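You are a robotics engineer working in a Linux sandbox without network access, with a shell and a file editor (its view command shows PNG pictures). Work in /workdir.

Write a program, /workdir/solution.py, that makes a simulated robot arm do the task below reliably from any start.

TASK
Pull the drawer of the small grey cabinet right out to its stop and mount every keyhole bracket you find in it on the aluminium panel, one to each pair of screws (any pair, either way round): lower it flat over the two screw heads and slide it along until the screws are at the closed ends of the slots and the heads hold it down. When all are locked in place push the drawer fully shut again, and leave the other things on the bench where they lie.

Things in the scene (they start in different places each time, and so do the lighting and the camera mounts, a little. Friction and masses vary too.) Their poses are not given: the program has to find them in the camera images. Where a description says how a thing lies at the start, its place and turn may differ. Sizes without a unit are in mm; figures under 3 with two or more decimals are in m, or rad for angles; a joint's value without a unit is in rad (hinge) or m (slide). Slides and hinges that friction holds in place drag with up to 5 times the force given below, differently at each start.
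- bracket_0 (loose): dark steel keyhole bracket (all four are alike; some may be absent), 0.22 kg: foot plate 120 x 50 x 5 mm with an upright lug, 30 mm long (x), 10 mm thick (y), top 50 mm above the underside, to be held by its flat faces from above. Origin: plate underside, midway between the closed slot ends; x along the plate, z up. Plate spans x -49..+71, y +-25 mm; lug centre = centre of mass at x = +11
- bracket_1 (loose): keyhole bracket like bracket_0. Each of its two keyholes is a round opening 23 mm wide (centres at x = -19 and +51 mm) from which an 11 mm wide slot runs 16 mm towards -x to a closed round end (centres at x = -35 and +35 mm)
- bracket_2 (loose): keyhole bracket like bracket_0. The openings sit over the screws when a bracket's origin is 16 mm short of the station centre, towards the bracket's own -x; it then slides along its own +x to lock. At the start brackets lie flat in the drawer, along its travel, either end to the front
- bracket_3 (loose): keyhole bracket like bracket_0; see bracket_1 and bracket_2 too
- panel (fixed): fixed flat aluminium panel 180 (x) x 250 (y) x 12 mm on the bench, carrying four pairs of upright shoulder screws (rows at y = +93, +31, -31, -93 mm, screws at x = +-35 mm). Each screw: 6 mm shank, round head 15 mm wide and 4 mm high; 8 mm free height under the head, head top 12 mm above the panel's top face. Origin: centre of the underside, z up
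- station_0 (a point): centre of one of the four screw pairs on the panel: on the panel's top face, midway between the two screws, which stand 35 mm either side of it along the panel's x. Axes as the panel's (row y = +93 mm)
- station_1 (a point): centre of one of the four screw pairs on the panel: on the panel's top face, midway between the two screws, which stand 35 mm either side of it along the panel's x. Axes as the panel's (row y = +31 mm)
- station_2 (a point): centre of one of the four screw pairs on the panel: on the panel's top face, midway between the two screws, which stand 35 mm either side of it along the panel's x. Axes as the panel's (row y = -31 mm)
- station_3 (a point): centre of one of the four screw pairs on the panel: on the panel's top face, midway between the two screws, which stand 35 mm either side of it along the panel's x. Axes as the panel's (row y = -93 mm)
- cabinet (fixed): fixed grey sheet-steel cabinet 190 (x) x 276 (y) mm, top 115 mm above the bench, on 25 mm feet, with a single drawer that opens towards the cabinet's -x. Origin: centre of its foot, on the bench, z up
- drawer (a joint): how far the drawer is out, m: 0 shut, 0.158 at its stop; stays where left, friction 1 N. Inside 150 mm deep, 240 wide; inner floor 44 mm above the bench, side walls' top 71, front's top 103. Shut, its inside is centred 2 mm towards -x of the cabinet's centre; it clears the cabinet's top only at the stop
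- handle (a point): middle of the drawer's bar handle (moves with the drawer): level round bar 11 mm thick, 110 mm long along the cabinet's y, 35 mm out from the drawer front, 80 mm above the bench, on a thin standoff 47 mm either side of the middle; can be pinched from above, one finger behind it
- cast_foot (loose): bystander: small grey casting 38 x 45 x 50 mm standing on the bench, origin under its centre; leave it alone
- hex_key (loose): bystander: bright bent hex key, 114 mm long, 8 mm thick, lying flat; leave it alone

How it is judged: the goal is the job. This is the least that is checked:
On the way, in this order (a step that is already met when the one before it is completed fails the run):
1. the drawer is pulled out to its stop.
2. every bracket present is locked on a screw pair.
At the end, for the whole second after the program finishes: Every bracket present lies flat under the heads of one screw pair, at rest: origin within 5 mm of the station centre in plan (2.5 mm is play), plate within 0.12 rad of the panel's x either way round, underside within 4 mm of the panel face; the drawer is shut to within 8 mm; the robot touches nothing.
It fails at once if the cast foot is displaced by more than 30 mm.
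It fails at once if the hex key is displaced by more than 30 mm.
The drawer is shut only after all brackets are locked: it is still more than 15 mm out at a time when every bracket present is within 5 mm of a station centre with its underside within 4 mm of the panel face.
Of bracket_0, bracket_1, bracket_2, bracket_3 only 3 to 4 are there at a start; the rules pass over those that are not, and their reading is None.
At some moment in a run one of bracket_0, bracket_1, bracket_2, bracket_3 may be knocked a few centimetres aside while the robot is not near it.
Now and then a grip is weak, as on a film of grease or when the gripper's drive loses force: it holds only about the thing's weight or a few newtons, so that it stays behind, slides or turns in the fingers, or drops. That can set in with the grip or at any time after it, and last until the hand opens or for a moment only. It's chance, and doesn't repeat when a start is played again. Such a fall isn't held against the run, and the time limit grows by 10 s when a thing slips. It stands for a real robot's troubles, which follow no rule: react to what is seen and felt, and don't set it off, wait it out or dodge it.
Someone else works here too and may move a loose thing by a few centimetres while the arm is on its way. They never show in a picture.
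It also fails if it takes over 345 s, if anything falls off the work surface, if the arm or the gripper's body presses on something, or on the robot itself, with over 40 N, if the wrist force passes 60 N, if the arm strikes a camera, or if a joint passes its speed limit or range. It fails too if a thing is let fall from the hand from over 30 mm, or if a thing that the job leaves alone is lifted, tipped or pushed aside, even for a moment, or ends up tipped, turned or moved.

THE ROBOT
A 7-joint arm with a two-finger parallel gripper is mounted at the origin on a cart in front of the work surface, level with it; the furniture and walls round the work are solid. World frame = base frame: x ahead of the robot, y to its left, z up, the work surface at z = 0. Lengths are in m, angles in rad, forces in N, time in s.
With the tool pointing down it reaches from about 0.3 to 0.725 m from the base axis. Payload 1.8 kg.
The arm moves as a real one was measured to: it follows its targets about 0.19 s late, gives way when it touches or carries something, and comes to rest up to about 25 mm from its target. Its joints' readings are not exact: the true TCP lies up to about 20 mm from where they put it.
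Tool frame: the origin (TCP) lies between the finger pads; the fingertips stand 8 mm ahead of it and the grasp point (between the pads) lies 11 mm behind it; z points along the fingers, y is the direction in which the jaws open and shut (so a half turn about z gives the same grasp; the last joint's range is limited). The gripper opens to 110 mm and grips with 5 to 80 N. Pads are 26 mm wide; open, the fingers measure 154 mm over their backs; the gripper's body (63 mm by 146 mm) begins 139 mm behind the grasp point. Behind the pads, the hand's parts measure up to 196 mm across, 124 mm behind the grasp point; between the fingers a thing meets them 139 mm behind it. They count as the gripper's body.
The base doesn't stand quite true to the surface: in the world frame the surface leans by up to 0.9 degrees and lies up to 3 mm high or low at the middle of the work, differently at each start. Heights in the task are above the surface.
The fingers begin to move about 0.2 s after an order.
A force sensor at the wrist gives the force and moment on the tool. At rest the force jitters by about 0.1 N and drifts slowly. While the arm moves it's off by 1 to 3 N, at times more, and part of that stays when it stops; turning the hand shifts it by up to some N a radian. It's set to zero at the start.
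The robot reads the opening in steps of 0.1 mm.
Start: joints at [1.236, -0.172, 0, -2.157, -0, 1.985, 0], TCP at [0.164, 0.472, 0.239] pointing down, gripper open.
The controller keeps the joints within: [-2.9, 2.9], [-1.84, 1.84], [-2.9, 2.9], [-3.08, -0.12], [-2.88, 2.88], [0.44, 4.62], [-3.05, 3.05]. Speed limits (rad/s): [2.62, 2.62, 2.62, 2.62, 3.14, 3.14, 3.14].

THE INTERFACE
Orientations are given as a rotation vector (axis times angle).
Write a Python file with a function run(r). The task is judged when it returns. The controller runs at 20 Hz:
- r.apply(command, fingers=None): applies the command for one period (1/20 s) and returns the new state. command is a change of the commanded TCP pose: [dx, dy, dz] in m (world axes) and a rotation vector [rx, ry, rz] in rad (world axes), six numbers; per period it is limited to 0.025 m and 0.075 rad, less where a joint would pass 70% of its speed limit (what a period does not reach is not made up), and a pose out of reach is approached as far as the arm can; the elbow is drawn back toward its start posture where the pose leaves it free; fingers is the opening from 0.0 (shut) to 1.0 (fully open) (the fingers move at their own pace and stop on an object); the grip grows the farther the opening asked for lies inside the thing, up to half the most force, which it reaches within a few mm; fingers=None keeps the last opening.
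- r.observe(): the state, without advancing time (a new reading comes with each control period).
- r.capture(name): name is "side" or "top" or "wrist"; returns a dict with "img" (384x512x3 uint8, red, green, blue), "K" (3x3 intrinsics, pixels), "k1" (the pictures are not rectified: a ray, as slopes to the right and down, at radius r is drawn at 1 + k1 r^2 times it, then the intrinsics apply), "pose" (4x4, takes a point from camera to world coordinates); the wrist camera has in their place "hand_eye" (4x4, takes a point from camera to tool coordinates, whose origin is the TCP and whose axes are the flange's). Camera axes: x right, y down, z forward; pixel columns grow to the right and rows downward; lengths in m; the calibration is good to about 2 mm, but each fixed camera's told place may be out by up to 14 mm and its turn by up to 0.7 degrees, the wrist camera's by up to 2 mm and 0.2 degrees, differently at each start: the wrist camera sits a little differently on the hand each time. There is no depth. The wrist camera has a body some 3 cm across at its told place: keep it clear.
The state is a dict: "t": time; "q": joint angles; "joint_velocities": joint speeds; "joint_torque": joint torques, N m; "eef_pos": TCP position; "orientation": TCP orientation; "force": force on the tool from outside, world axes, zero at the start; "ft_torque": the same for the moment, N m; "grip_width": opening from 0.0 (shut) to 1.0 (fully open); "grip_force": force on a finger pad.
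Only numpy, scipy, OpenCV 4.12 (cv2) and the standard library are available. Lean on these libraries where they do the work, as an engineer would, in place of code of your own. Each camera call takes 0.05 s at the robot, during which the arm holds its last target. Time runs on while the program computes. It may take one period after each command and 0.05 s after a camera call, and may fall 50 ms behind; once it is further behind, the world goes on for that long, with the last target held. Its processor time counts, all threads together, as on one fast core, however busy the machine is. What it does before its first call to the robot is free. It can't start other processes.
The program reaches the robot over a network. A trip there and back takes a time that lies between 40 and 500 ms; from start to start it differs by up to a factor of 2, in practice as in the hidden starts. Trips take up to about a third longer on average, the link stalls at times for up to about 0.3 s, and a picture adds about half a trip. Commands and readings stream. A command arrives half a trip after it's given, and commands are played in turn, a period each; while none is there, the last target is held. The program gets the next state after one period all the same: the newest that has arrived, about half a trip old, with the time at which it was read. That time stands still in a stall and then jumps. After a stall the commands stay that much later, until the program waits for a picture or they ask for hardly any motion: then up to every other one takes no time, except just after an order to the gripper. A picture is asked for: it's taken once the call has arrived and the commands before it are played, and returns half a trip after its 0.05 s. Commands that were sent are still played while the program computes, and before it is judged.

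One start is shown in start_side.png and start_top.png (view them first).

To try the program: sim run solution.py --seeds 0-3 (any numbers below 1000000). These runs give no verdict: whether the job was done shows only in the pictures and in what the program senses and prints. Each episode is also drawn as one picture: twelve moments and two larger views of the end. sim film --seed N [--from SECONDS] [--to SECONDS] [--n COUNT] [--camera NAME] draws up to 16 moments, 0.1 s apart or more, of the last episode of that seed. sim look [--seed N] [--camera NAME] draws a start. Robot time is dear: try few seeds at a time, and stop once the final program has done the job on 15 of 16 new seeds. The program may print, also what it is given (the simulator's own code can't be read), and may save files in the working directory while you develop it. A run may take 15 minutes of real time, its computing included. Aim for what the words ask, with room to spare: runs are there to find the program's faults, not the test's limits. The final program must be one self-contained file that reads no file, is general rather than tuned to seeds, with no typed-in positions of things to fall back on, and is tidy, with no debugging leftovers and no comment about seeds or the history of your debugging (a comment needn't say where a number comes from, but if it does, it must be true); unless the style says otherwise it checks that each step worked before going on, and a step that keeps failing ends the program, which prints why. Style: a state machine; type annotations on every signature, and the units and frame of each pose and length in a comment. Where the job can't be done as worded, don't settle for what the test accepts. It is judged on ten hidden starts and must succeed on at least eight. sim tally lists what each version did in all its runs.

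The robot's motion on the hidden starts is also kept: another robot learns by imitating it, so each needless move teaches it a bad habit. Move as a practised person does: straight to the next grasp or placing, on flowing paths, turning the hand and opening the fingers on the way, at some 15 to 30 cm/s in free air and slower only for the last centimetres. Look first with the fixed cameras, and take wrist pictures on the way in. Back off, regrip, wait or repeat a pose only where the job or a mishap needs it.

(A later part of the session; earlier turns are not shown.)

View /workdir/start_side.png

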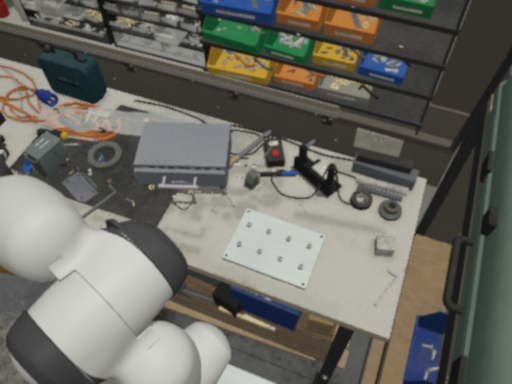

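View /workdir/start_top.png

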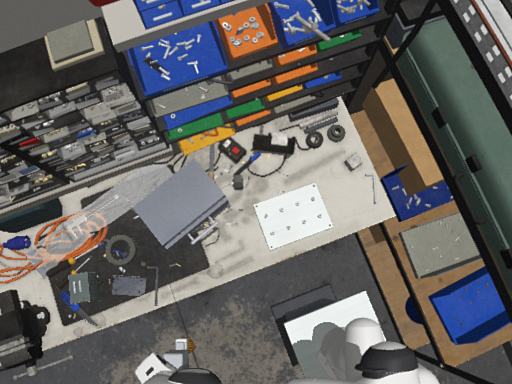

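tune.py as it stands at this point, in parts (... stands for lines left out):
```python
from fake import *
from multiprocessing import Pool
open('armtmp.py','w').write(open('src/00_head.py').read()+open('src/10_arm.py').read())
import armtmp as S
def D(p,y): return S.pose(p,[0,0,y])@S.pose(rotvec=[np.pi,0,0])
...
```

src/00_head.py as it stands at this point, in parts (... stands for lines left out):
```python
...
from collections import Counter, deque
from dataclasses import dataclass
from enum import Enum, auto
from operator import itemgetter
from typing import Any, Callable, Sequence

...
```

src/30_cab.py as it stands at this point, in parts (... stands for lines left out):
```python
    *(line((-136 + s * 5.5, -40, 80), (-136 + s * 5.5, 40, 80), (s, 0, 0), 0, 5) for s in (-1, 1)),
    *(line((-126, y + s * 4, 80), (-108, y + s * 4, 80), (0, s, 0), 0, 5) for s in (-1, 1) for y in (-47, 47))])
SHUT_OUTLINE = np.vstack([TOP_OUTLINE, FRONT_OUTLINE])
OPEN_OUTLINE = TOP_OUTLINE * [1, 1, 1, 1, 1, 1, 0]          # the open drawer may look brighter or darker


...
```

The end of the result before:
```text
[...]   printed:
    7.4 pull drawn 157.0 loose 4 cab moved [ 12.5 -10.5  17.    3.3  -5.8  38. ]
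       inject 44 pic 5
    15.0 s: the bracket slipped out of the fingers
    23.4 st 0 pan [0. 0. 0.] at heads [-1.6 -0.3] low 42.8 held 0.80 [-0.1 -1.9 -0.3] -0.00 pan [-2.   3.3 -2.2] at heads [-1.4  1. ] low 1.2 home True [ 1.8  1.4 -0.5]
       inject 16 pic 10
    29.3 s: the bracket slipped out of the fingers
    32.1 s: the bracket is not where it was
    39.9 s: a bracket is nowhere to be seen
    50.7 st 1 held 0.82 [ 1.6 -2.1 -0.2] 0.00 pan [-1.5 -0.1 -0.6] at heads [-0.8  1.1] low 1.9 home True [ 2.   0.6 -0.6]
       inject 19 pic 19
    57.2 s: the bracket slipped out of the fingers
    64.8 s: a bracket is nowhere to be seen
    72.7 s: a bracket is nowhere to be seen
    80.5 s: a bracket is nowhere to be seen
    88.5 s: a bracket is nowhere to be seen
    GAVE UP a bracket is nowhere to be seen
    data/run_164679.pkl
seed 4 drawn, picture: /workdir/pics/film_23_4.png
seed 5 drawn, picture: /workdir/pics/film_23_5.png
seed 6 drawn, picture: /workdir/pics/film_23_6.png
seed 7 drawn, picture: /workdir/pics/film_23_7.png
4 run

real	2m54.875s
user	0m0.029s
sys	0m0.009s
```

```bash
cd /workdir; mkdir -p keep; for f in 437206 84354 280197 164679; do cp data/run_$f.pkl keep/a$f.pkl; done; cat > sh2.py <<'E'
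from ut import *
import solution as S,sys
ims=[]
for a in sys.argv[1:]:
  f,ii=a.split(':'); log,pics=pickle.load(open(f,'rb'))
  for i in map(int,ii.split(',')):
    c=pics[i]; j=pics[min(i+1,len(pics)-1)]['job']; v=S.View(c,tool(c['s'])@c['hand_eye'] if 'hand_eye' in c else c['pose'])
    it=[(S.silhouette(v,S.BRACKET_OUTLINE,B),B) for B in j['loose']]
    im=overlay(S,v,it,2,(60,40,452,330),1.3).copy(); cv2.putText(im,'%s %d %s %.1f'%(f[-10:-4],i,c['tag'],c['s']['t']),(5,25),0,.8,(255,255,0),2); ims.append(im)
while len(ims)%3: ims.append(0*ims[0])
save('o.png',np.vstack([np.hstack(ims[i:i+3]) for i in range(0,len(ims),3)]))
E
python3 sh2.py keep/a437206.pkl:5,6,8,12,15,17 keep/a84354.pkl:5,6,7; cp o.png o2.png;  python3 sh2.py keep/a164679.pkl:5,10,11,13,19,21 keep/a280197.pkl:7,11,15
```

View /workdir/o2.png

View /workdir/o.png

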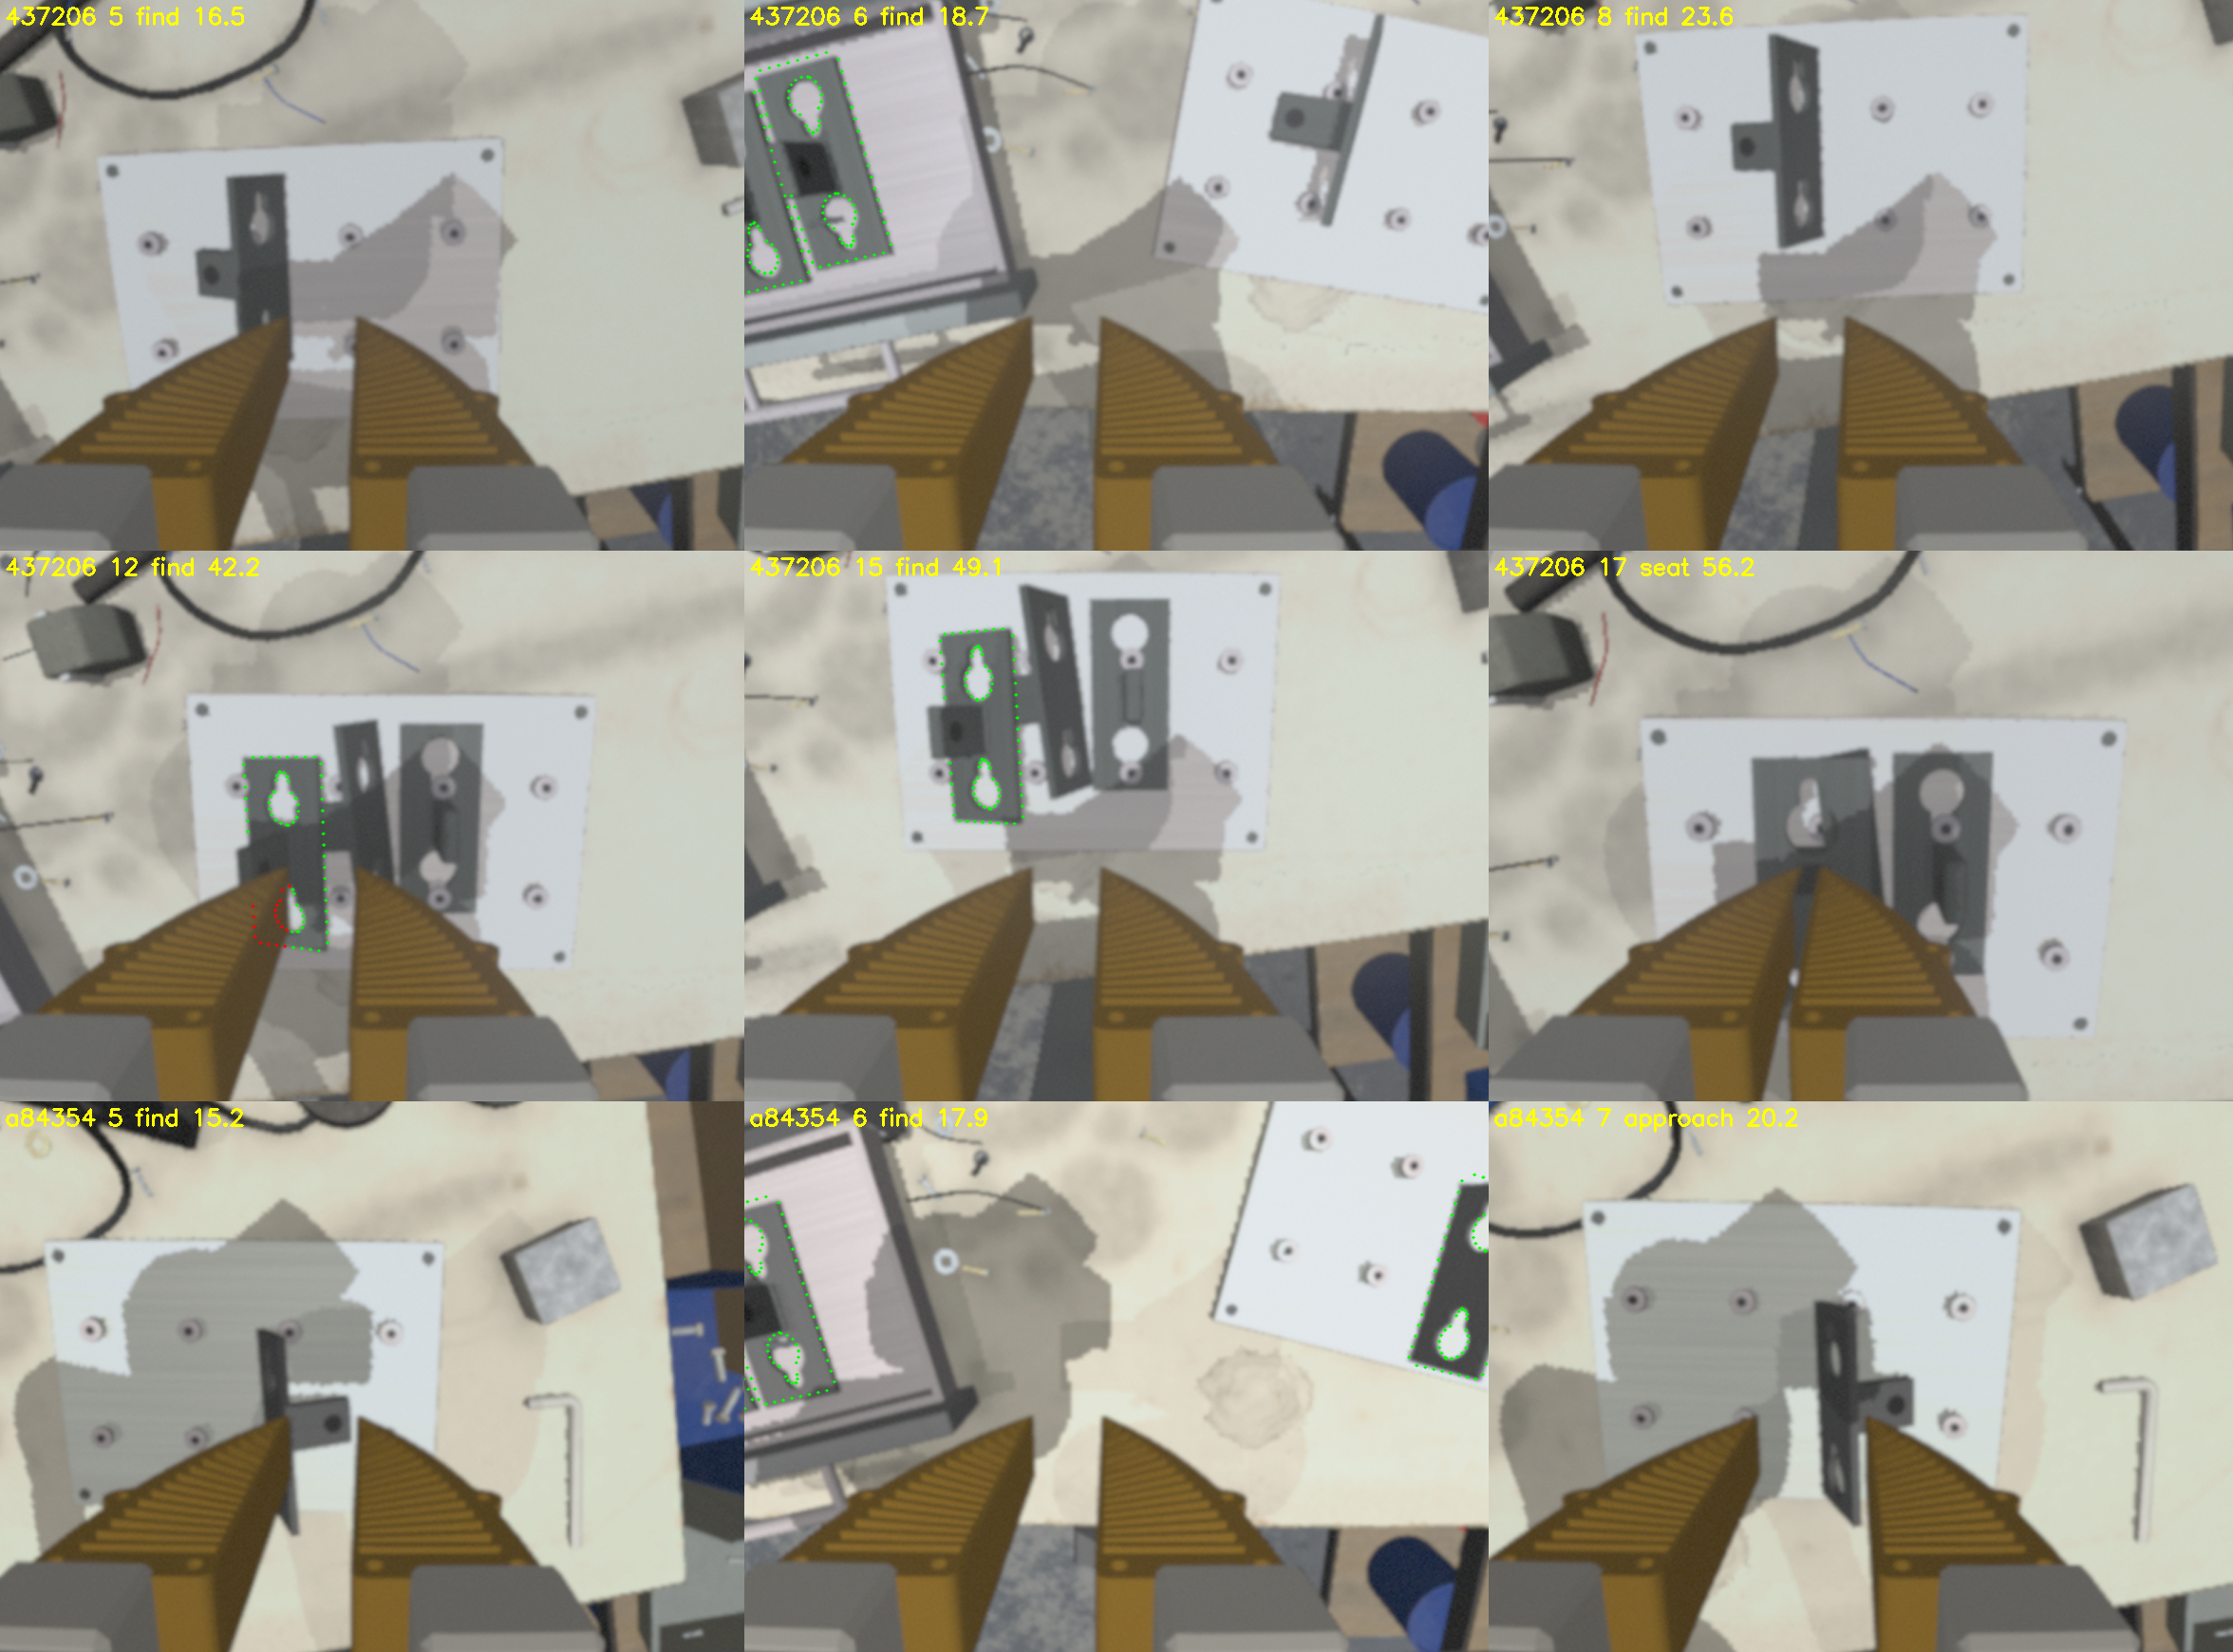

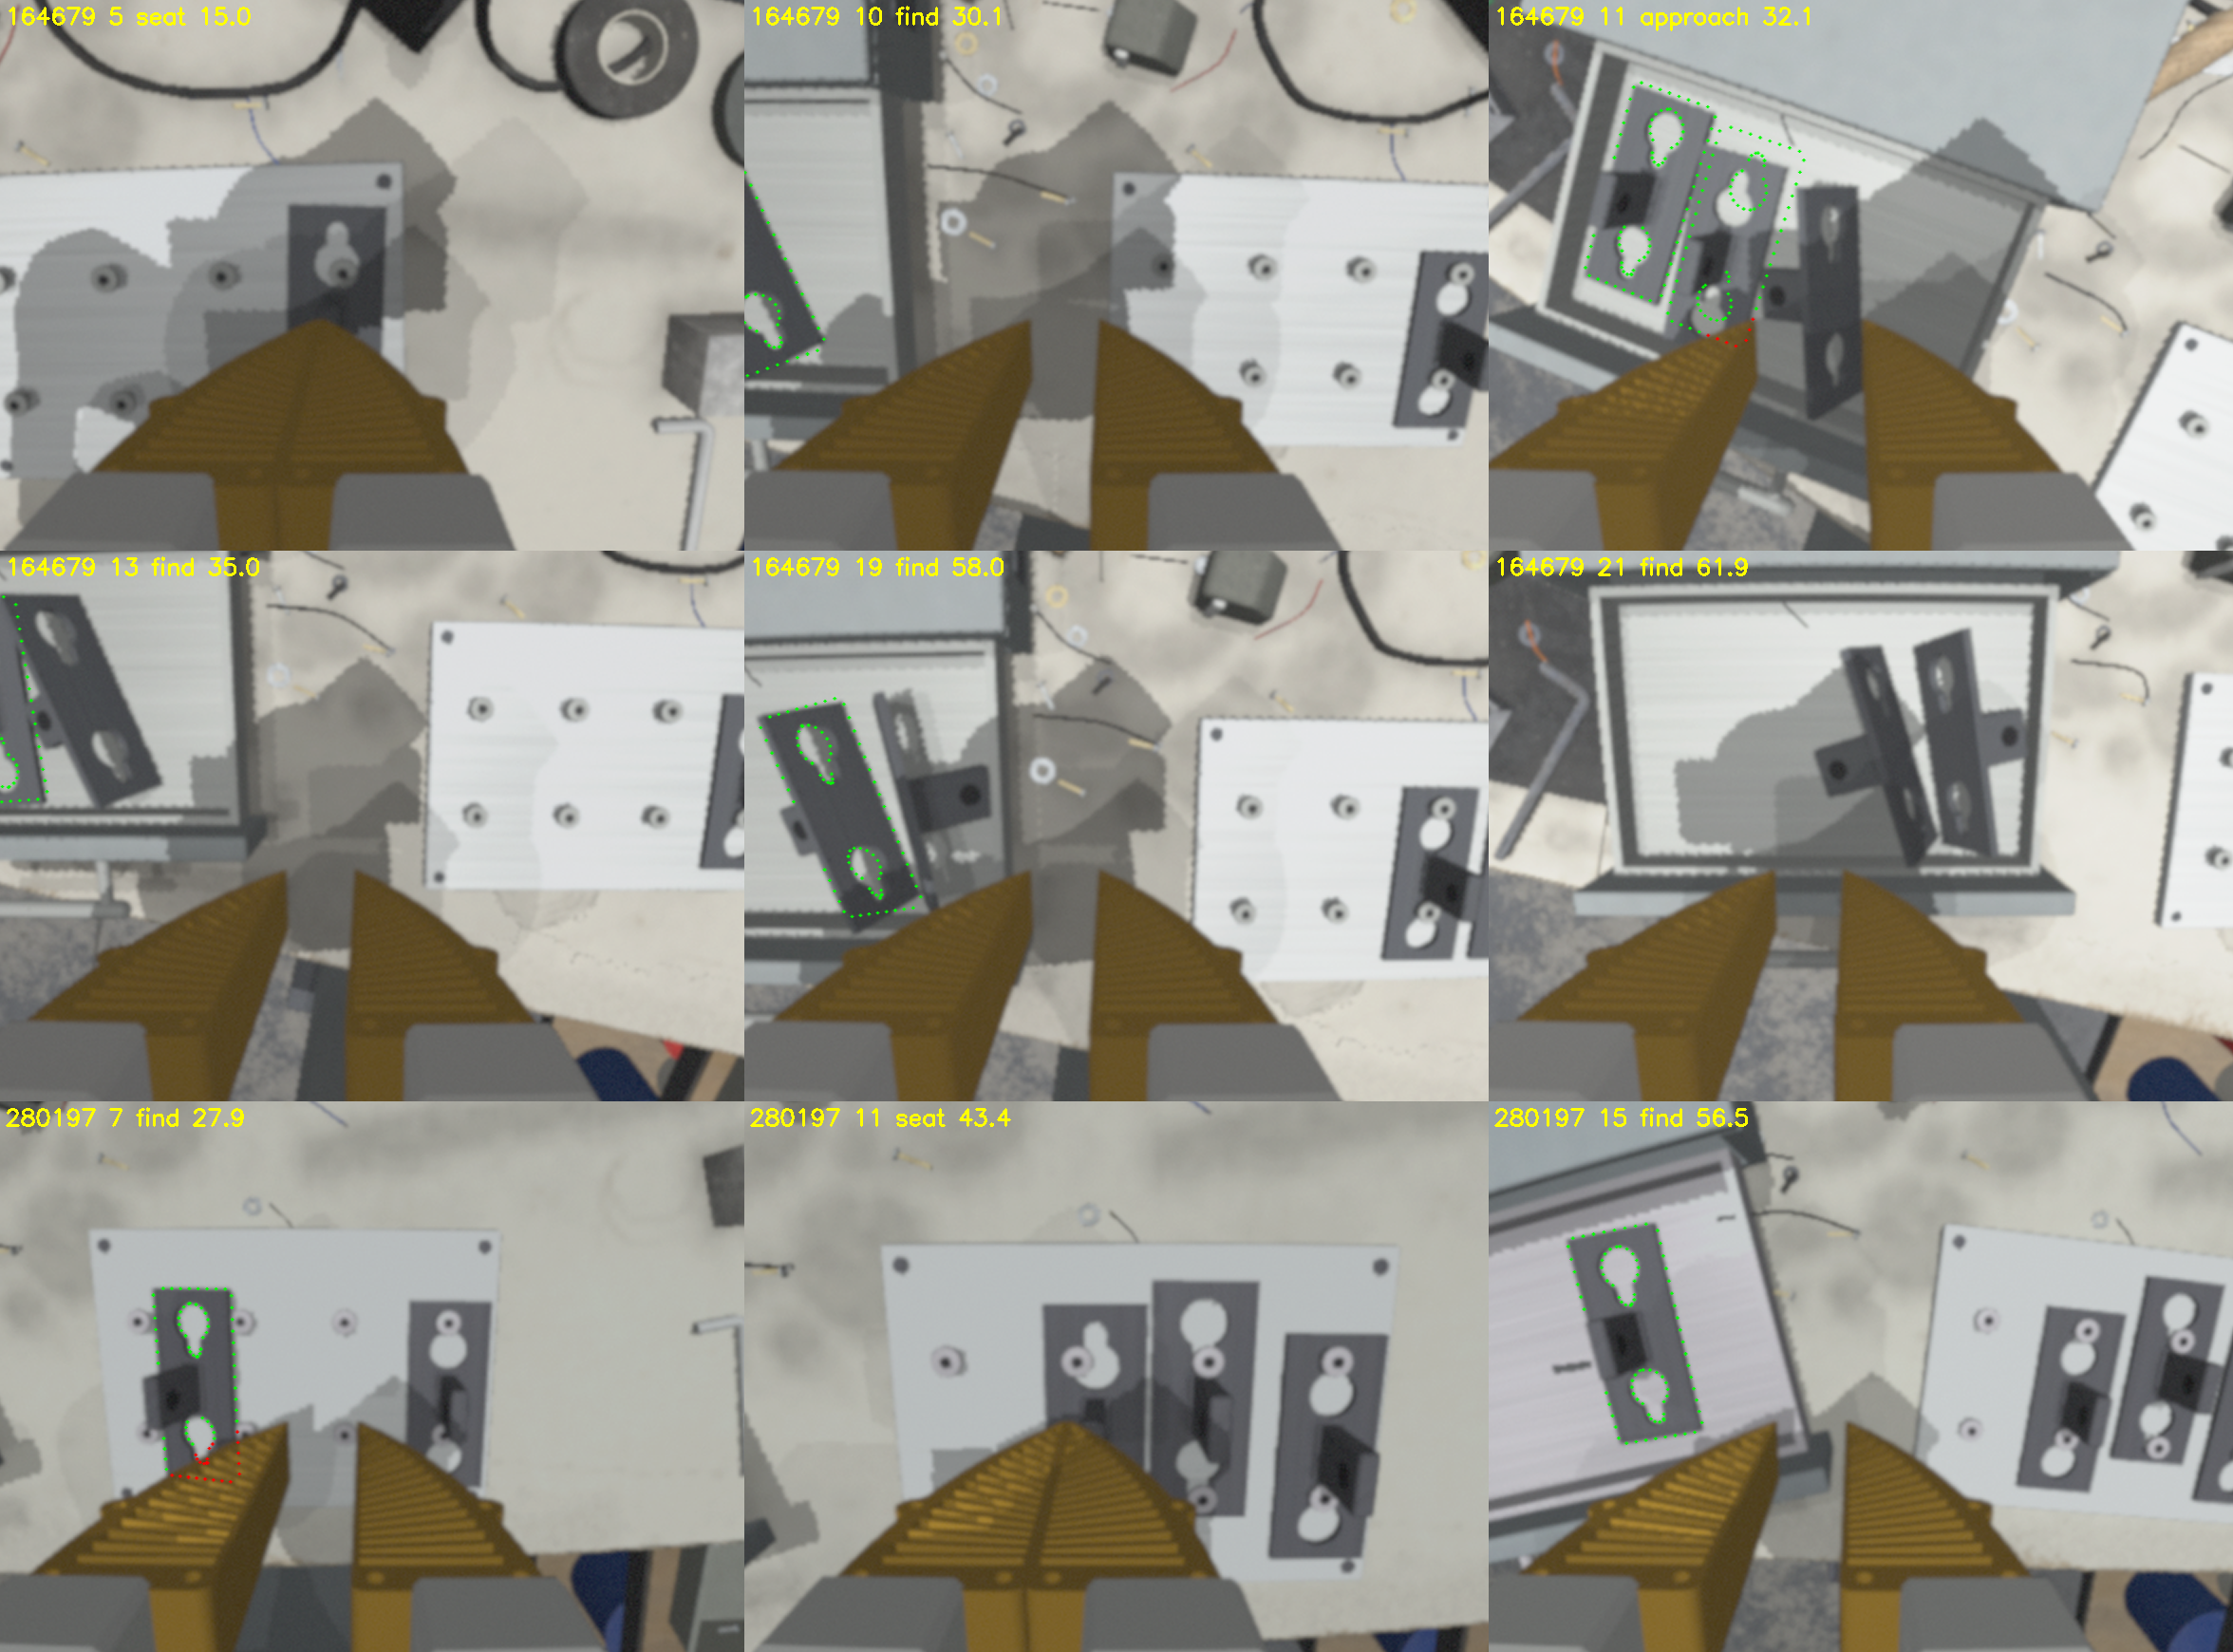

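```bash
cd /workdir; python3 - <<'E'
from ed import *
e=Ed('src/20_view.py')
e.between("# An outline is","def draw(",'''# An outline is an array with a row for each edge sample, in the thing's frame. Its columns hold the
# place (m), the normal of the face that the edge bounds, the unit vector out of that face across
# the edge, and +1 / -1 / 0 for a brighter / darker / unknown outside.
PLACE, FACE, OUTWARD, OUTSIDE = slice(0, 3), slice(3, 6), slice(6, 9), 9


def line(start: Vec, end: Vec, outward: Vec, outside: int, spacing: float = 8.0, face: Vec = UP) -> Array:
    """Outline of a straight edge; ends and spacing in mm, in the thing's frame."""
    count = round(norm(np.subtract(end, start)) / spacing) + 1
    return np.c_[np.linspace(start, end, count) / 1000, np.tile([*face, *outward, outside], (count, 1))]


def arc(centre: Vec, radius: float, degrees: Vec, hole: int) -> Array:
    """Outline of the level rim of a bright (+1) or dark (-1) hole; centre and radius in mm, in the thing's frame."""
    radial = np.c_[np.cos(np.radians(degrees)), np.sin(np.radians(degrees)), np.zeros(len(degrees))]
    return np.c_[(centre + radius * radial) / 1000, 0 * radial + UP, -radial, np.full(len(radial), hole)]


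def box(centre: Vec, half_size: Vec, spacing: float) -> Array:
    """Outline of all the faces of a dark box; lengths in mm, in the thing's frame."""
    edges = []
    for face, outward in permutations(np.vstack([np.eye(3), -np.eye(3)]), 2):
        if face @ outward == 0:
            middle, reach = centre + (face + outward) * half_size, np.cross(face, outward) * np.subtract(half_size, 2.5)
            edges.append(line(middle - reach, middle + reach, outward, 1, spacing, face))
    return np.vstack(edges)


def bore(rim: Array, depth: float) -> Array:
    """Outline of both ends of a through hole, from its upper rim and its depth (m)."""
    lower = rim.copy()
    lower[:, PLACE] -= UP * depth
    lower[:, FACE] = -UP
    rims = np.vstack([rim, lower])
    return np.vstack([rims, np.c_[rims[:, PLACE], rims[:, OUTWARD], rims[:, FACE], rims[:, OUTSIDE]]])


''')
e.r("points = outline[:, :3]\n    along = np.cross(UP, outline[:, 3:6])","points, along = outline[:, PLACE], np.cross(outline[:, FACE], outline[:, OUTWARD])")
e.r("    return np.where(outline[:, 6] == 0, abs(across), across * outline[:, 6].astype(np.float32)) - abs(along) / 2","    outside = outline[:, OUTSIDE].astype(np.float32)\n    return np.where(outside == 0, abs(across), across * outside) - abs(along) / 2")
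e.r("np.where(outline[:, 6:] == 0, abs(rise), rise * outline[:, 6:])","np.where(outside == 0, abs(rise), rise * outside)").r("    found = 0.0\n","    found, outside = 0.0, outline[:, OUTSIDE, None]\n")
e.w()
Ed('src/00_head.py').r("from operator","from itertools import permutations, product\nfrom operator").w()
Ed('src/30_cab.py').r("TOP_OUTLINE * [1, 1, 1, 1, 1, 1, 0]          ","TOP_OUTLINE * (np.arange(10) != OUTSIDE)     ").w()
e=Ed('src/40_things.py')
e.between("# ---------------------------------------------------------------- brackets",None,'''# ---------------------------------------------------------------- brackets
# A bracket's frame here has the task's axes, with the origin under the middle of the lug.

HALF_TURN = pose(rotvec=UP * np.pi)
OPENINGS = (40, -30)                                        # mm along x
PLATE, LUG = ((0, 0, 2.5), (59.85, 24.85, 2.5)), ((0, 0, 27.5), (15, 5, 22.5))  # mm: centre, half size as it looks
OPENING_RIMS = np.vstack([arc((x, 0, 5), 11.5, range(-140, 141, 20), 1) for x in OPENINGS])
SLOT_RIMS = np.vstack([arc((x - 16, 0, 5), 5.5, range(90, 271, 30), 1) for x in OPENINGS])
MOUNTED_SHAPE = np.vstack([box(*PLATE, 7), bore(OPENING_RIMS, 0.005)])          # screws hide the slots
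UPRIGHT_SHAPE = np.vstack([MOUNTED_SHAPE, bore(SLOT_RIMS, 0.005)])
WHOLE_SHAPE = np.vstack([UPRIGHT_SHAPE, box(*LUG, 3)])
ROUGH_SHAPE = np.vstack([box(*PLATE, 16), box((0, 0, 38), (15, 5, 12), 7)])
TOP_FACE = UPRIGHT_SHAPE[UPRIGHT_SHAPE[:, FACE] @ UP > 0.5][::2]
CORNERS = np.array([np.add(centre, np.multiply(half, signs)) / 1000             # m
                    for centre, half in (PLATE, LUG) for signs in product((-1, 1), repeat=3)])
CLEAR, CONVINCING, PLAUSIBLE = 0.55, 0.33, 0.22             # least scores: beyond doubt, if new, if expected
# How far a guess may be out along and about the bracket's axes, m and rad.
LYING_FLAT, LYING_ANYHOW = (0.005, 0.005, 0.003, 0.006, 0.006, 0.1), (0.012, 0.012, 0.012, 0.15, 0.15, 0.15)
# Trial poses (m): turns about an opening's centre, tilts about the same point, slips in the fingers,
# and ways of lying on one side with an end of a long edge at the origin and that edge along +x.
ABOUT_AN_OPENING = np.array([pose(rotvec=UP * yaw) @ pose((-x / 1000, 0, -0.005))
                             for x in OPENINGS for yaw in np.radians(range(0, 360, 4))])
TILTS = np.array([np.eye(4)] + [pose(rotvec=(tilt * np.cos(way), tilt * np.sin(way), 0))
                                for tilt, count in ((0.3, 6), (0.55, 12))
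                                for way in np.arange(count) * 2 * np.pi / count])
SLIPS = np.array([pose((0, 0, 0.034), (0, swing, 0)) @ pose((along, 0, -0.034 - down))
                  for swing in np.linspace(-0.6, 0.6, 11) for along in np.linspace(-0.01, 0.01, 11)
                  for down in np.linspace(-0.005, 0.03, 8)])
ON_ITS_SIDE = np.array([pose((0.059, y, 0), (side * roll, 0, 0)) @ pose((0, edge, -0.0025))
                        for side in (-1, 1) for roll in (1.1, 1.4, 1.7, 2.0, 2.3)
                        for edge in (-0.025, 0.025) for y in (-0.002, 0.002)])


def silhouette(view: View, shape: Array, bracket: Array) -> Array:
    """The part of a shape's outline that shows against the background with the bracket at a pose (world, m)."""
    sight = transform(inv(bracket), view.camera[:3, 3]) - shape[:, PLACE] + 1e-12
    shown = ((sight * shape[:, FACE]).sum(1) > 0) & ((sight * shape[:, OUTWARD]).sum(1) < 0)
    on_lug = np.all(abs(shape[:, :2]) < (0.016, 0.006), axis=1)
    for (centre, half), others in ((PLATE, on_lug), (LUG, ~on_lug)):
        bounds = (centre + np.outer((-1, 1), np.add(half, 1))) / 1000
        crossings = (bounds[:, None] - shape[:, PLACE]) / sight
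        shown &= ~others | (crossings.min(0).max(1) > crossings.max(0).min(1))
    return shape[shown]


def match(view: View, outline: Array, frames: Array, solid: bool = False) -> Array:
    """How well (-1..1) the picture shows an outline at each of a stack of poses (world, m).
    Of a `solid` shape only the edges on the contour count."""
    turns = frames[:, :3, :3].transpose(0, 2, 1)
    points = outline[:, PLACE] @ turns + frames[:, None, :3, 3]
    along = np.cross(outline[:, FACE], outline[:, OUTWARD]) @ turns
    pixels = view.project(points)
    normals = (view.project(points + 1e-4 * along) - pixels) @ [[0.0, 1.0], [-1.0, 0.0]]
    normals /= np.hypot(normals[..., :1], normals[..., 1:]) + 1e-9
    counted = np.ones(points.shape[:2], bool)
    if solid:
        face, outward = (np.einsum("fnk,fnk->fn", view.camera[:3, 3] - points, outline[:, part] @ turns)
                         for part in (FACE, OUTWARD))
        counted = (face > 0) & (outward < 0)
    seen = view.sees(pixels) & counted
    total = (agreement(view, outline, pixels, normals) * seen).sum(1)
    return total / np.maximum(seen.sum(1), (0.7 if solid else 0.4) * counted.sum(1))


def fit_bracket(view: View, shape: Array, guesses: Sequence[Array], doubt: Vec) -> Fit:
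    """The best fit from any of the guessed poses (world, m); `doubt` as in `fit`."""
    fits = []
    for guess in guesses:
        distant = norm(guess[:3, 3] - view.camera[:3, 3]) > 0.7
        found, bracket = fit(view, silhouette(view, shape, guess), guess, doubt, (1.5, 1, 1) if distant else (4, 2.5, 1.5))
        fits.append((found * float(match(view, silhouette(view, shape, bracket), bracket[None])[0]), bracket))
    return max(fits, key=itemgetter(0))


def covers(view: View, bracket: Array, pixel: Array, margin: float = 0.0) -> bool:
    """Whether a pixel is within `margin` pixels of the image of a bracket at a pose (world, m)."""
    corners = view.project(transform(bracket, CORNERS)).astype(np.float32)
    return any(cv2.pointPolygonTest(cv2.convexHull(part), pixel.tolist(), True) > -margin
               for part in (corners[:8], corners[8:]))


def distinct(view: View, fits: list[Fit], known: Sequence[Array] = (), least: float = CONVINCING) -> list[Array]:
    """Poses (world, m) of the good fits, best first, each bracket once and none of the `known` ones."""
    kept = list(known)
    for score, bracket in sorted(fits, key=itemgetter(0), reverse=True):
        middle = view.project(bracket[:3, 3])
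        if score > least and all(norm(middle - view.project(other[:3, 3])) > 14
                                 and norm(bracket[:3, 3] - other[:3, 3]) > 0.02 for other in kept):
            kept.append(bracket)
    return kept[len(known):]


def round_openings(view: View, plane: Array, half_size: Vec) -> Array:
    """Centres (world, m) of what look like keyhole openings, best first, on a rectangle that
    reaches `half_size` (m) either side of a frame's origin in its xy plane."""
    cell = 0.0015                                           # m
    xs, ys = np.meshgrid(*(np.arange(-half, half, cell) for half in half_size))
    points = transform(plane, np.dstack([xs, ys, 0 * xs + 0.004]))
    pixels = view.project(points)
    plan = np.log(sample(view.grey, pixels) + 8)
    dx, dy = cv2.Sobel(plan, -1, 1, 0, scale=1 / 8), cv2.Sobel(plan, -1, 0, 1, scale=1 / 8)
    weight = view.sees(pixels) / (cv2.magnitude(dx, dy) + 0.03)
    u, v = np.meshgrid(*[np.arange(-10, 11) * cell] * 2)
    ring = np.exp(-((np.hypot(u, v) - 0.011) / 0.0015) ** 2)
    ring /= -0.011 * ring.sum()
    roundness = cv2.filter2D(dx * weight, -1, ring * u) + cv2.filter2D(dy * weight, -1, ring * v)
    peaks = (roundness == cv2.dilate(roundness, np.ones((13, 13)))) & (roundness > 0.3)
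    return points[peaks][np.argsort(-roundness[peaks])[:14]]


def flat_brackets(view: View, plane: Array, half_size: Vec) -> list[Fit]:
    """Fits of the brackets that lie flat on a rectangle as in `round_openings`."""
    fits = []
    for centre in round_openings(view, plane, half_size):
        frames = shifted(plane, centre - plane[:3, 3]) @ ABOUT_AN_OPENING
        scores = match(view, TOP_FACE, frames)
        if scores.max() > 0.2:
            guess = shifted(frames[scores.argmax()], UP * 0.001)
            fits.append(fit_bracket(view, UPRIGHT_SHAPE, (guess, guess @ HALF_TURN), LYING_FLAT))
    return fits


def tilted_guesses(view: View, plane: Array, half_size: Vec, known: list[Array]) -> Iterator[Array]:
    """For each opening over a rectangle as in `round_openings` that is not of a `known` bracket,
    the likeliest poses (world, m) of a roughly upright one."""
    eye = view.camera[:3, 3]
    centres = [centre for centre in round_openings(view, plane, half_size)
               if not any(covers(view, bracket, view.project(centre)) for bracket in known)]
    for centre in centres[:4]:
        ray = (centre - eye) / (centre - eye)[2]
        places = np.array([pose(centre + rise * ray) for rise in (-0.01, 0.03)])
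        frames = (places[:, None, None] @ TILTS[:, None] @ ABOUT_AN_OPENING[::2]).reshape(-1, 4, 4)
        scores = match(view, TOP_FACE, frames)
        if scores.max() > 0.35:
            yield frames[np.argsort(-scores)[:8]]


def toppled_guesses(view: View, plane: Array, half_size: Vec, known: list[Array]) -> Iterator[Array]:
    """As `tilted_guesses`, for each straight edge that may be a long edge of a bracket on its side."""
    shade = np.clip(70 * np.log(view.grey / 8 + 1), 0, 255).astype(np.uint8)
    groups = []
    for ends in cv2.createLineSegmentDetector().detect(shade)[0].reshape(-1, 2, 2):
        local = transform(inv(plane), view.at_height(ends, plane[2, 3] + 0.02))
        if (not 0.04 < norm(local[1] - local[0]) < 0.15 or np.any(abs(local[:, :2].mean(0)) > half_size)
                or not view.sees(ends.mean(0)[None])[0] or any(covers(view, other, ends.mean(0), 2) for other in known)):
            continue
        anchors = []
        for rise, slope, order in product((-0.015, 0.01, 0.035, 0.06), (-0.25, 0, 0.25), (1, -1)):
            heights = plane[2, 3] + rise + slope * norm(local[1] - local[0]) * np.array([[-0.5], [0.5]])
            start, end = view.at_height(ends, heights)[::order]
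            x, y, z = (end - start) / norm(end - start)
            anchors.append(pose(start, UP * np.arctan2(y, x)) @ pose(rotvec=(0, -np.arcsin(z), 0)))
        frames = (np.array(anchors)[:, None] @ ON_ITS_SIDE).reshape(-1, 4, 4)
        scores = match(view, ROUGH_SHAPE, frames, solid=True)
        groups.append((scores.max(), frames[np.argsort(-scores)[:5]]))
    for score, frames in sorted(groups, key=itemgetter(0), reverse=True)[:4]:
        if score > 0.35:
            yield np.concatenate([frames, frames @ HALF_TURN])


def refit_stray(view: View, guesses: Sequence[Array], level: Array) -> Fit:
    """The best fit in any attitude from rough poses (world, m). The bracket is taken to be parallel
    to the frame `level` unless a tilt explains the picture clearly better."""
    rough = fit_bracket(view, WHOLE_SHAPE, guesses, LYING_ANYHOW)[1]
    tilted = fit_bracket(view, WHOLE_SHAPE, (rough @ HALF_TURN, *(rough @ TILTS[:7])), LYING_ANYHOW)
    if tilted[1][2, 2] < 0.9:
        return tilted
    levelled = twisted(tilted[1], np.r_[np.zeros(3), np.cross(tilted[1][:3, 2], level[:3, 2])])
    flat = fit_bracket(view, WHOLE_SHAPE, [levelled], (0.01, 0.01, 0.015, 0.006, 0.006, 0.15))
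    return tilted if tilted[0] > flat[0] + 0.04 else flat


def held_bracket(view: View, expected: Array) -> Fit:
    """Fit of the bracket in the fingers, where it may have slid or swung from its expected pose (world, m)."""
    firm = fit_bracket(view, UPRIGHT_SHAPE, [expected], (0.003, 0.002, 0.001, 0.004, 0.006, 0.01))
    frames = expected @ SLIPS
    likeliest = frames[np.argsort(-match(view, TOP_FACE, frames))[:3]]
    slipped = fit_bracket(view, UPRIGHT_SHAPE, likeliest, (0.004, 0.002, 0.005, 0.004, 0.1, 0.01))
    return slipped if slipped[0] > firm[0] + 0.12 else firm
''')
e.w()
Ed('src/00_head.py').r("UP = ","Fit = tuple[float, Array]       # how well a picture shows a thing (up to 1), and its pose (world, m)\nUP = ").w()
Ed('src/20_view.py').r("    def sees(",'''    def at_height(self, pixels: Array, height: float | Array) -> Array:
        """The points (world, m) at a height (m, world) that are drawn at these pixels."""
        slopes = cv2.undistortPoints(pixels[:, None], self.intrinsics, np.array([self.k1, 0, 0, 0]))[:, 0]
        rays = np.c_[slopes, np.ones(len(slopes))] @ self.camera[:3, :3].T
        return self.camera[:3, 3] + rays * (height - self.camera[2, 3]) / rays[:, 2:]

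    def sees(''').w()
E
sh mk.sh; cat > a8.py <<'E'
from ut import *
import solution as S,sys,time
cv2.setNumThreads(1); ims=[]
for a in sys.argv[1:]:
  f,ii=a.split(':'); log,pics=pickle.load(open(f,'rb'))
  for i in map(int,ii.split(',')):
    c=pics[i]; j=pics[i+1]['job']; v=S.View(c,tool(c['s'])@c['hand_eye']); P=j['panel']
    known=[P@L for L in j['locked'].values()]; pl=P@S.pose(S.transform(np.linalg.inv(P),tool(c['s'])[:3,3])*(1,1,0)+[0.03,0,.025]); fits=[]; print(f,i)
    for G in(S.tilted_guesses,S.toppled_guesses):
        t=time.process_time(); F=[S.refit_stray(v,g,P) for g in G(v,pl,(.17,.3),known)]; fits+=F
        print('   ',G.__name__[:7],'%.2fs'%(time.process_time()-t),*['| %.2f %s tilt %d low %d'%(s,(B[:2,3]*1e3).round(),np.degrees(np.arccos(B[2,2])),1e3*S.transform(np.linalg.inv(P)@B,S.CORNERS)[:,2].min()) for s,B in F])
    im=overlay(S,v,[(S.silhouette(v,S.WHOLE_SHAPE,B),B) for B in S.distinct(v,fits,known)],2,(30,30,482,300),1.3).copy(); cv2.putText(im,'%s %d'%(f[-10:-4],i),(5,25),0,.8,(255,255,0),2); ims.append(im)
while len(ims)%3: ims.append(0*ims[0])
save('o.png',np.vstack([np.hstack(ims[i:i+3]) for i in range(0,len(ims),3)]))
E
OMP_NUM_THREADS=1 python3 a8.py keep/a437206.pkl:5,6,8,12 keep/a84354.pkl:5,6,7 keep/a164679.pkl:10,11,19,21 keep/a280197.pkl:7
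```

View /workdir/o.png

```text
keep/a437206.pkl 5
    tilted_ 0.11s
    toppled 0.83s | 0.69 [570. -18.] tilt 115 low 2 | 0.26 [728.  52.] tilt 63 low 9 | 0.68 [570. -18.] tilt 115 low 3 | 0.16 [539. 174.] tilt 112 low 35
keep/a437206.pkl 6
    tilted_ 0.24s | 0.76 [544. 307.] tilt 1 low 50 | 0.79 [525. 362.] tilt 0 low 47 | 0.79 [525. 363.] tilt 0 low 47 | 0.76 [544. 307.] tilt 1 low 50
    toppled 1.01s | 0.59 [577. -15.] tilt 114 low 13 | 0.49 [544. 307.] tilt 130 low 11 | 0.53 [525. 364.] tilt 116 low 18 | 0.49 [544. 308.] tilt 131 low 9
keep/a437206.pkl 8
    tilted_ 0.15s | 0.18 [ 331. -273.] tilt 22 low -8
    toppled 1.02s | 0.62 [572. -17.] tilt 115 low 8 | 0.62 [572. -17.] tilt 115 low 8 | 0.11 [466. 253.] tilt 80 low 37 | 0.24 [450. 311.] tilt 94 low -14
keep/a437206.pkl 12
    tilted_ 0.17s | 0.65 [556.  28.] tilt 20 low 7 | 0.25 [780.  46.] tilt 39 low -16
    toppled 0.88s | 0.20 [569. -22.] tilt 64 low -7 | 0.33 [749.  69.] tilt 67 low -30 | 0.37 [749.  79.] tilt 67 low -51 | 0.14 [738.  57.] tilt 66 low 0
keep/a84354.pkl 5
    tilted_ 0.17s | 0.12 [805. -15.] tilt 32 low 21 | 0.16 [ 763. -219.] tilt 27 low 32
    toppled 0.93s | 0.51 [ 552. -129.] tilt 113 low 1 | 0.51 [ 552. -129.] tilt 113 low 1 | 0.16 [754.  42.] tilt 130 low 5 | 0.19 [ 608. -367.] tilt 62 low 23
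keep/a84354.pkl 6
    tilted_ 0.24s | 0.55 [ 561. -137.] tilt 5 low 20 | 0.54 [ 561. -136.] tilt 5 low 20 | 0.67 [519. 371.] tilt 1 low 53 | 0.64 [534. 312.] tilt 1 low 53
    toppled 1.12s | 0.40 [537. 309.] tilt 63 low -19 | 0.53 [506. 408.] tilt 93 low 45 | 0.52 [507. 405.] tilt 92 low 49 | 0.86 [ 563. -126.] tilt 115 low 12
keep/a84354.pkl 7
    tilted_ 0.13s | 0.18 [755.  84.] tilt 28 low -13
    toppled 0.81s | 0.43 [ 555. -129.] tilt 113 low 3 | 0.43 [ 554. -129.] tilt 113 low 2 | 0.36 [742.  59.] tilt 60 low -12 | 0.35 [741. -67.] tilt 79 low 23
keep/a164679.pkl 10
    tilted_ 0.24s | 0.50 [506. 380.] tilt 1 low 41 | 0.33 [514. 316.] tilt 11 low 46 | 0.32 [515. 315.] tilt 10 low 46
    toppled 1.18s | 0.22 [424. 313.] tilt 62 low 48 | 0.09 [424. 313.] tilt 79 low 6 | 0.11 [604. 341.] tilt 94 low -18 | 0.39 [608. 367.] tilt 81 low -54
keep/a164679.pkl 11
    tilted_ 0.21s | 0.58 [503. 434.] tilt 1 low 44 | 0.51 [501. 377.] tilt 1 low 44 | 0.58 [503. 435.] tilt 1 low 44
    toppled 1.44s | 0.55 [524. 307.] tilt 115 low 40 | 0.54 [525. 307.] tilt 115 low 42 | 0.55 [524. 307.] tilt 115 low 41 | 0.50 [503. 436.] tilt 131 low 2
keep/a164679.pkl 19
    tilted_ 0.21s | 0.27 [441. 290.] tilt 5 low 22 | 0.31 [513. 325.] tilt 6 low 39 | 0.25 [407. 317.] tilt 36 low 8
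    toppled 1.11s | 0.67 [519. 310.] tilt 116 low 47 | 0.67 [518. 310.] tilt 116 low 46 | 0.10 [414. 370.] tilt 79 low 16 | 0.48 [612. 356.] tilt 96 low -103
keep/a164679.pkl 21
    tilted_ 0.10s
    toppled 1.18s | 0.17 [451. 242.] tilt 97 low 8 | 0.48 [525. 311.] tilt 115 low 49 | 0.47 [525. 311.] tilt 115 low 49 | 0.14 [452. 237.] tilt 97 low 6
keep/a280197.pkl 7
    tilted_ 0.24s | 0.84 [501.  32.] tilt 14 low 8 | 0.80 [501.  32.] tilt 14 low 9 | 0.33 [ 321. -283.] tilt 14 low -12 | 0.28 [ 320. -282.] tilt 11 low -7
    toppled 0.82s | 0.38 [495.  15.] tilt 77 low -56 | 0.15 [ 333. -271.] tilt 115 low 6 | 0.05 [ 312. -288.] tilt 113 low 1 | 0.16 [521. 208.] tilt 54 low 12
```

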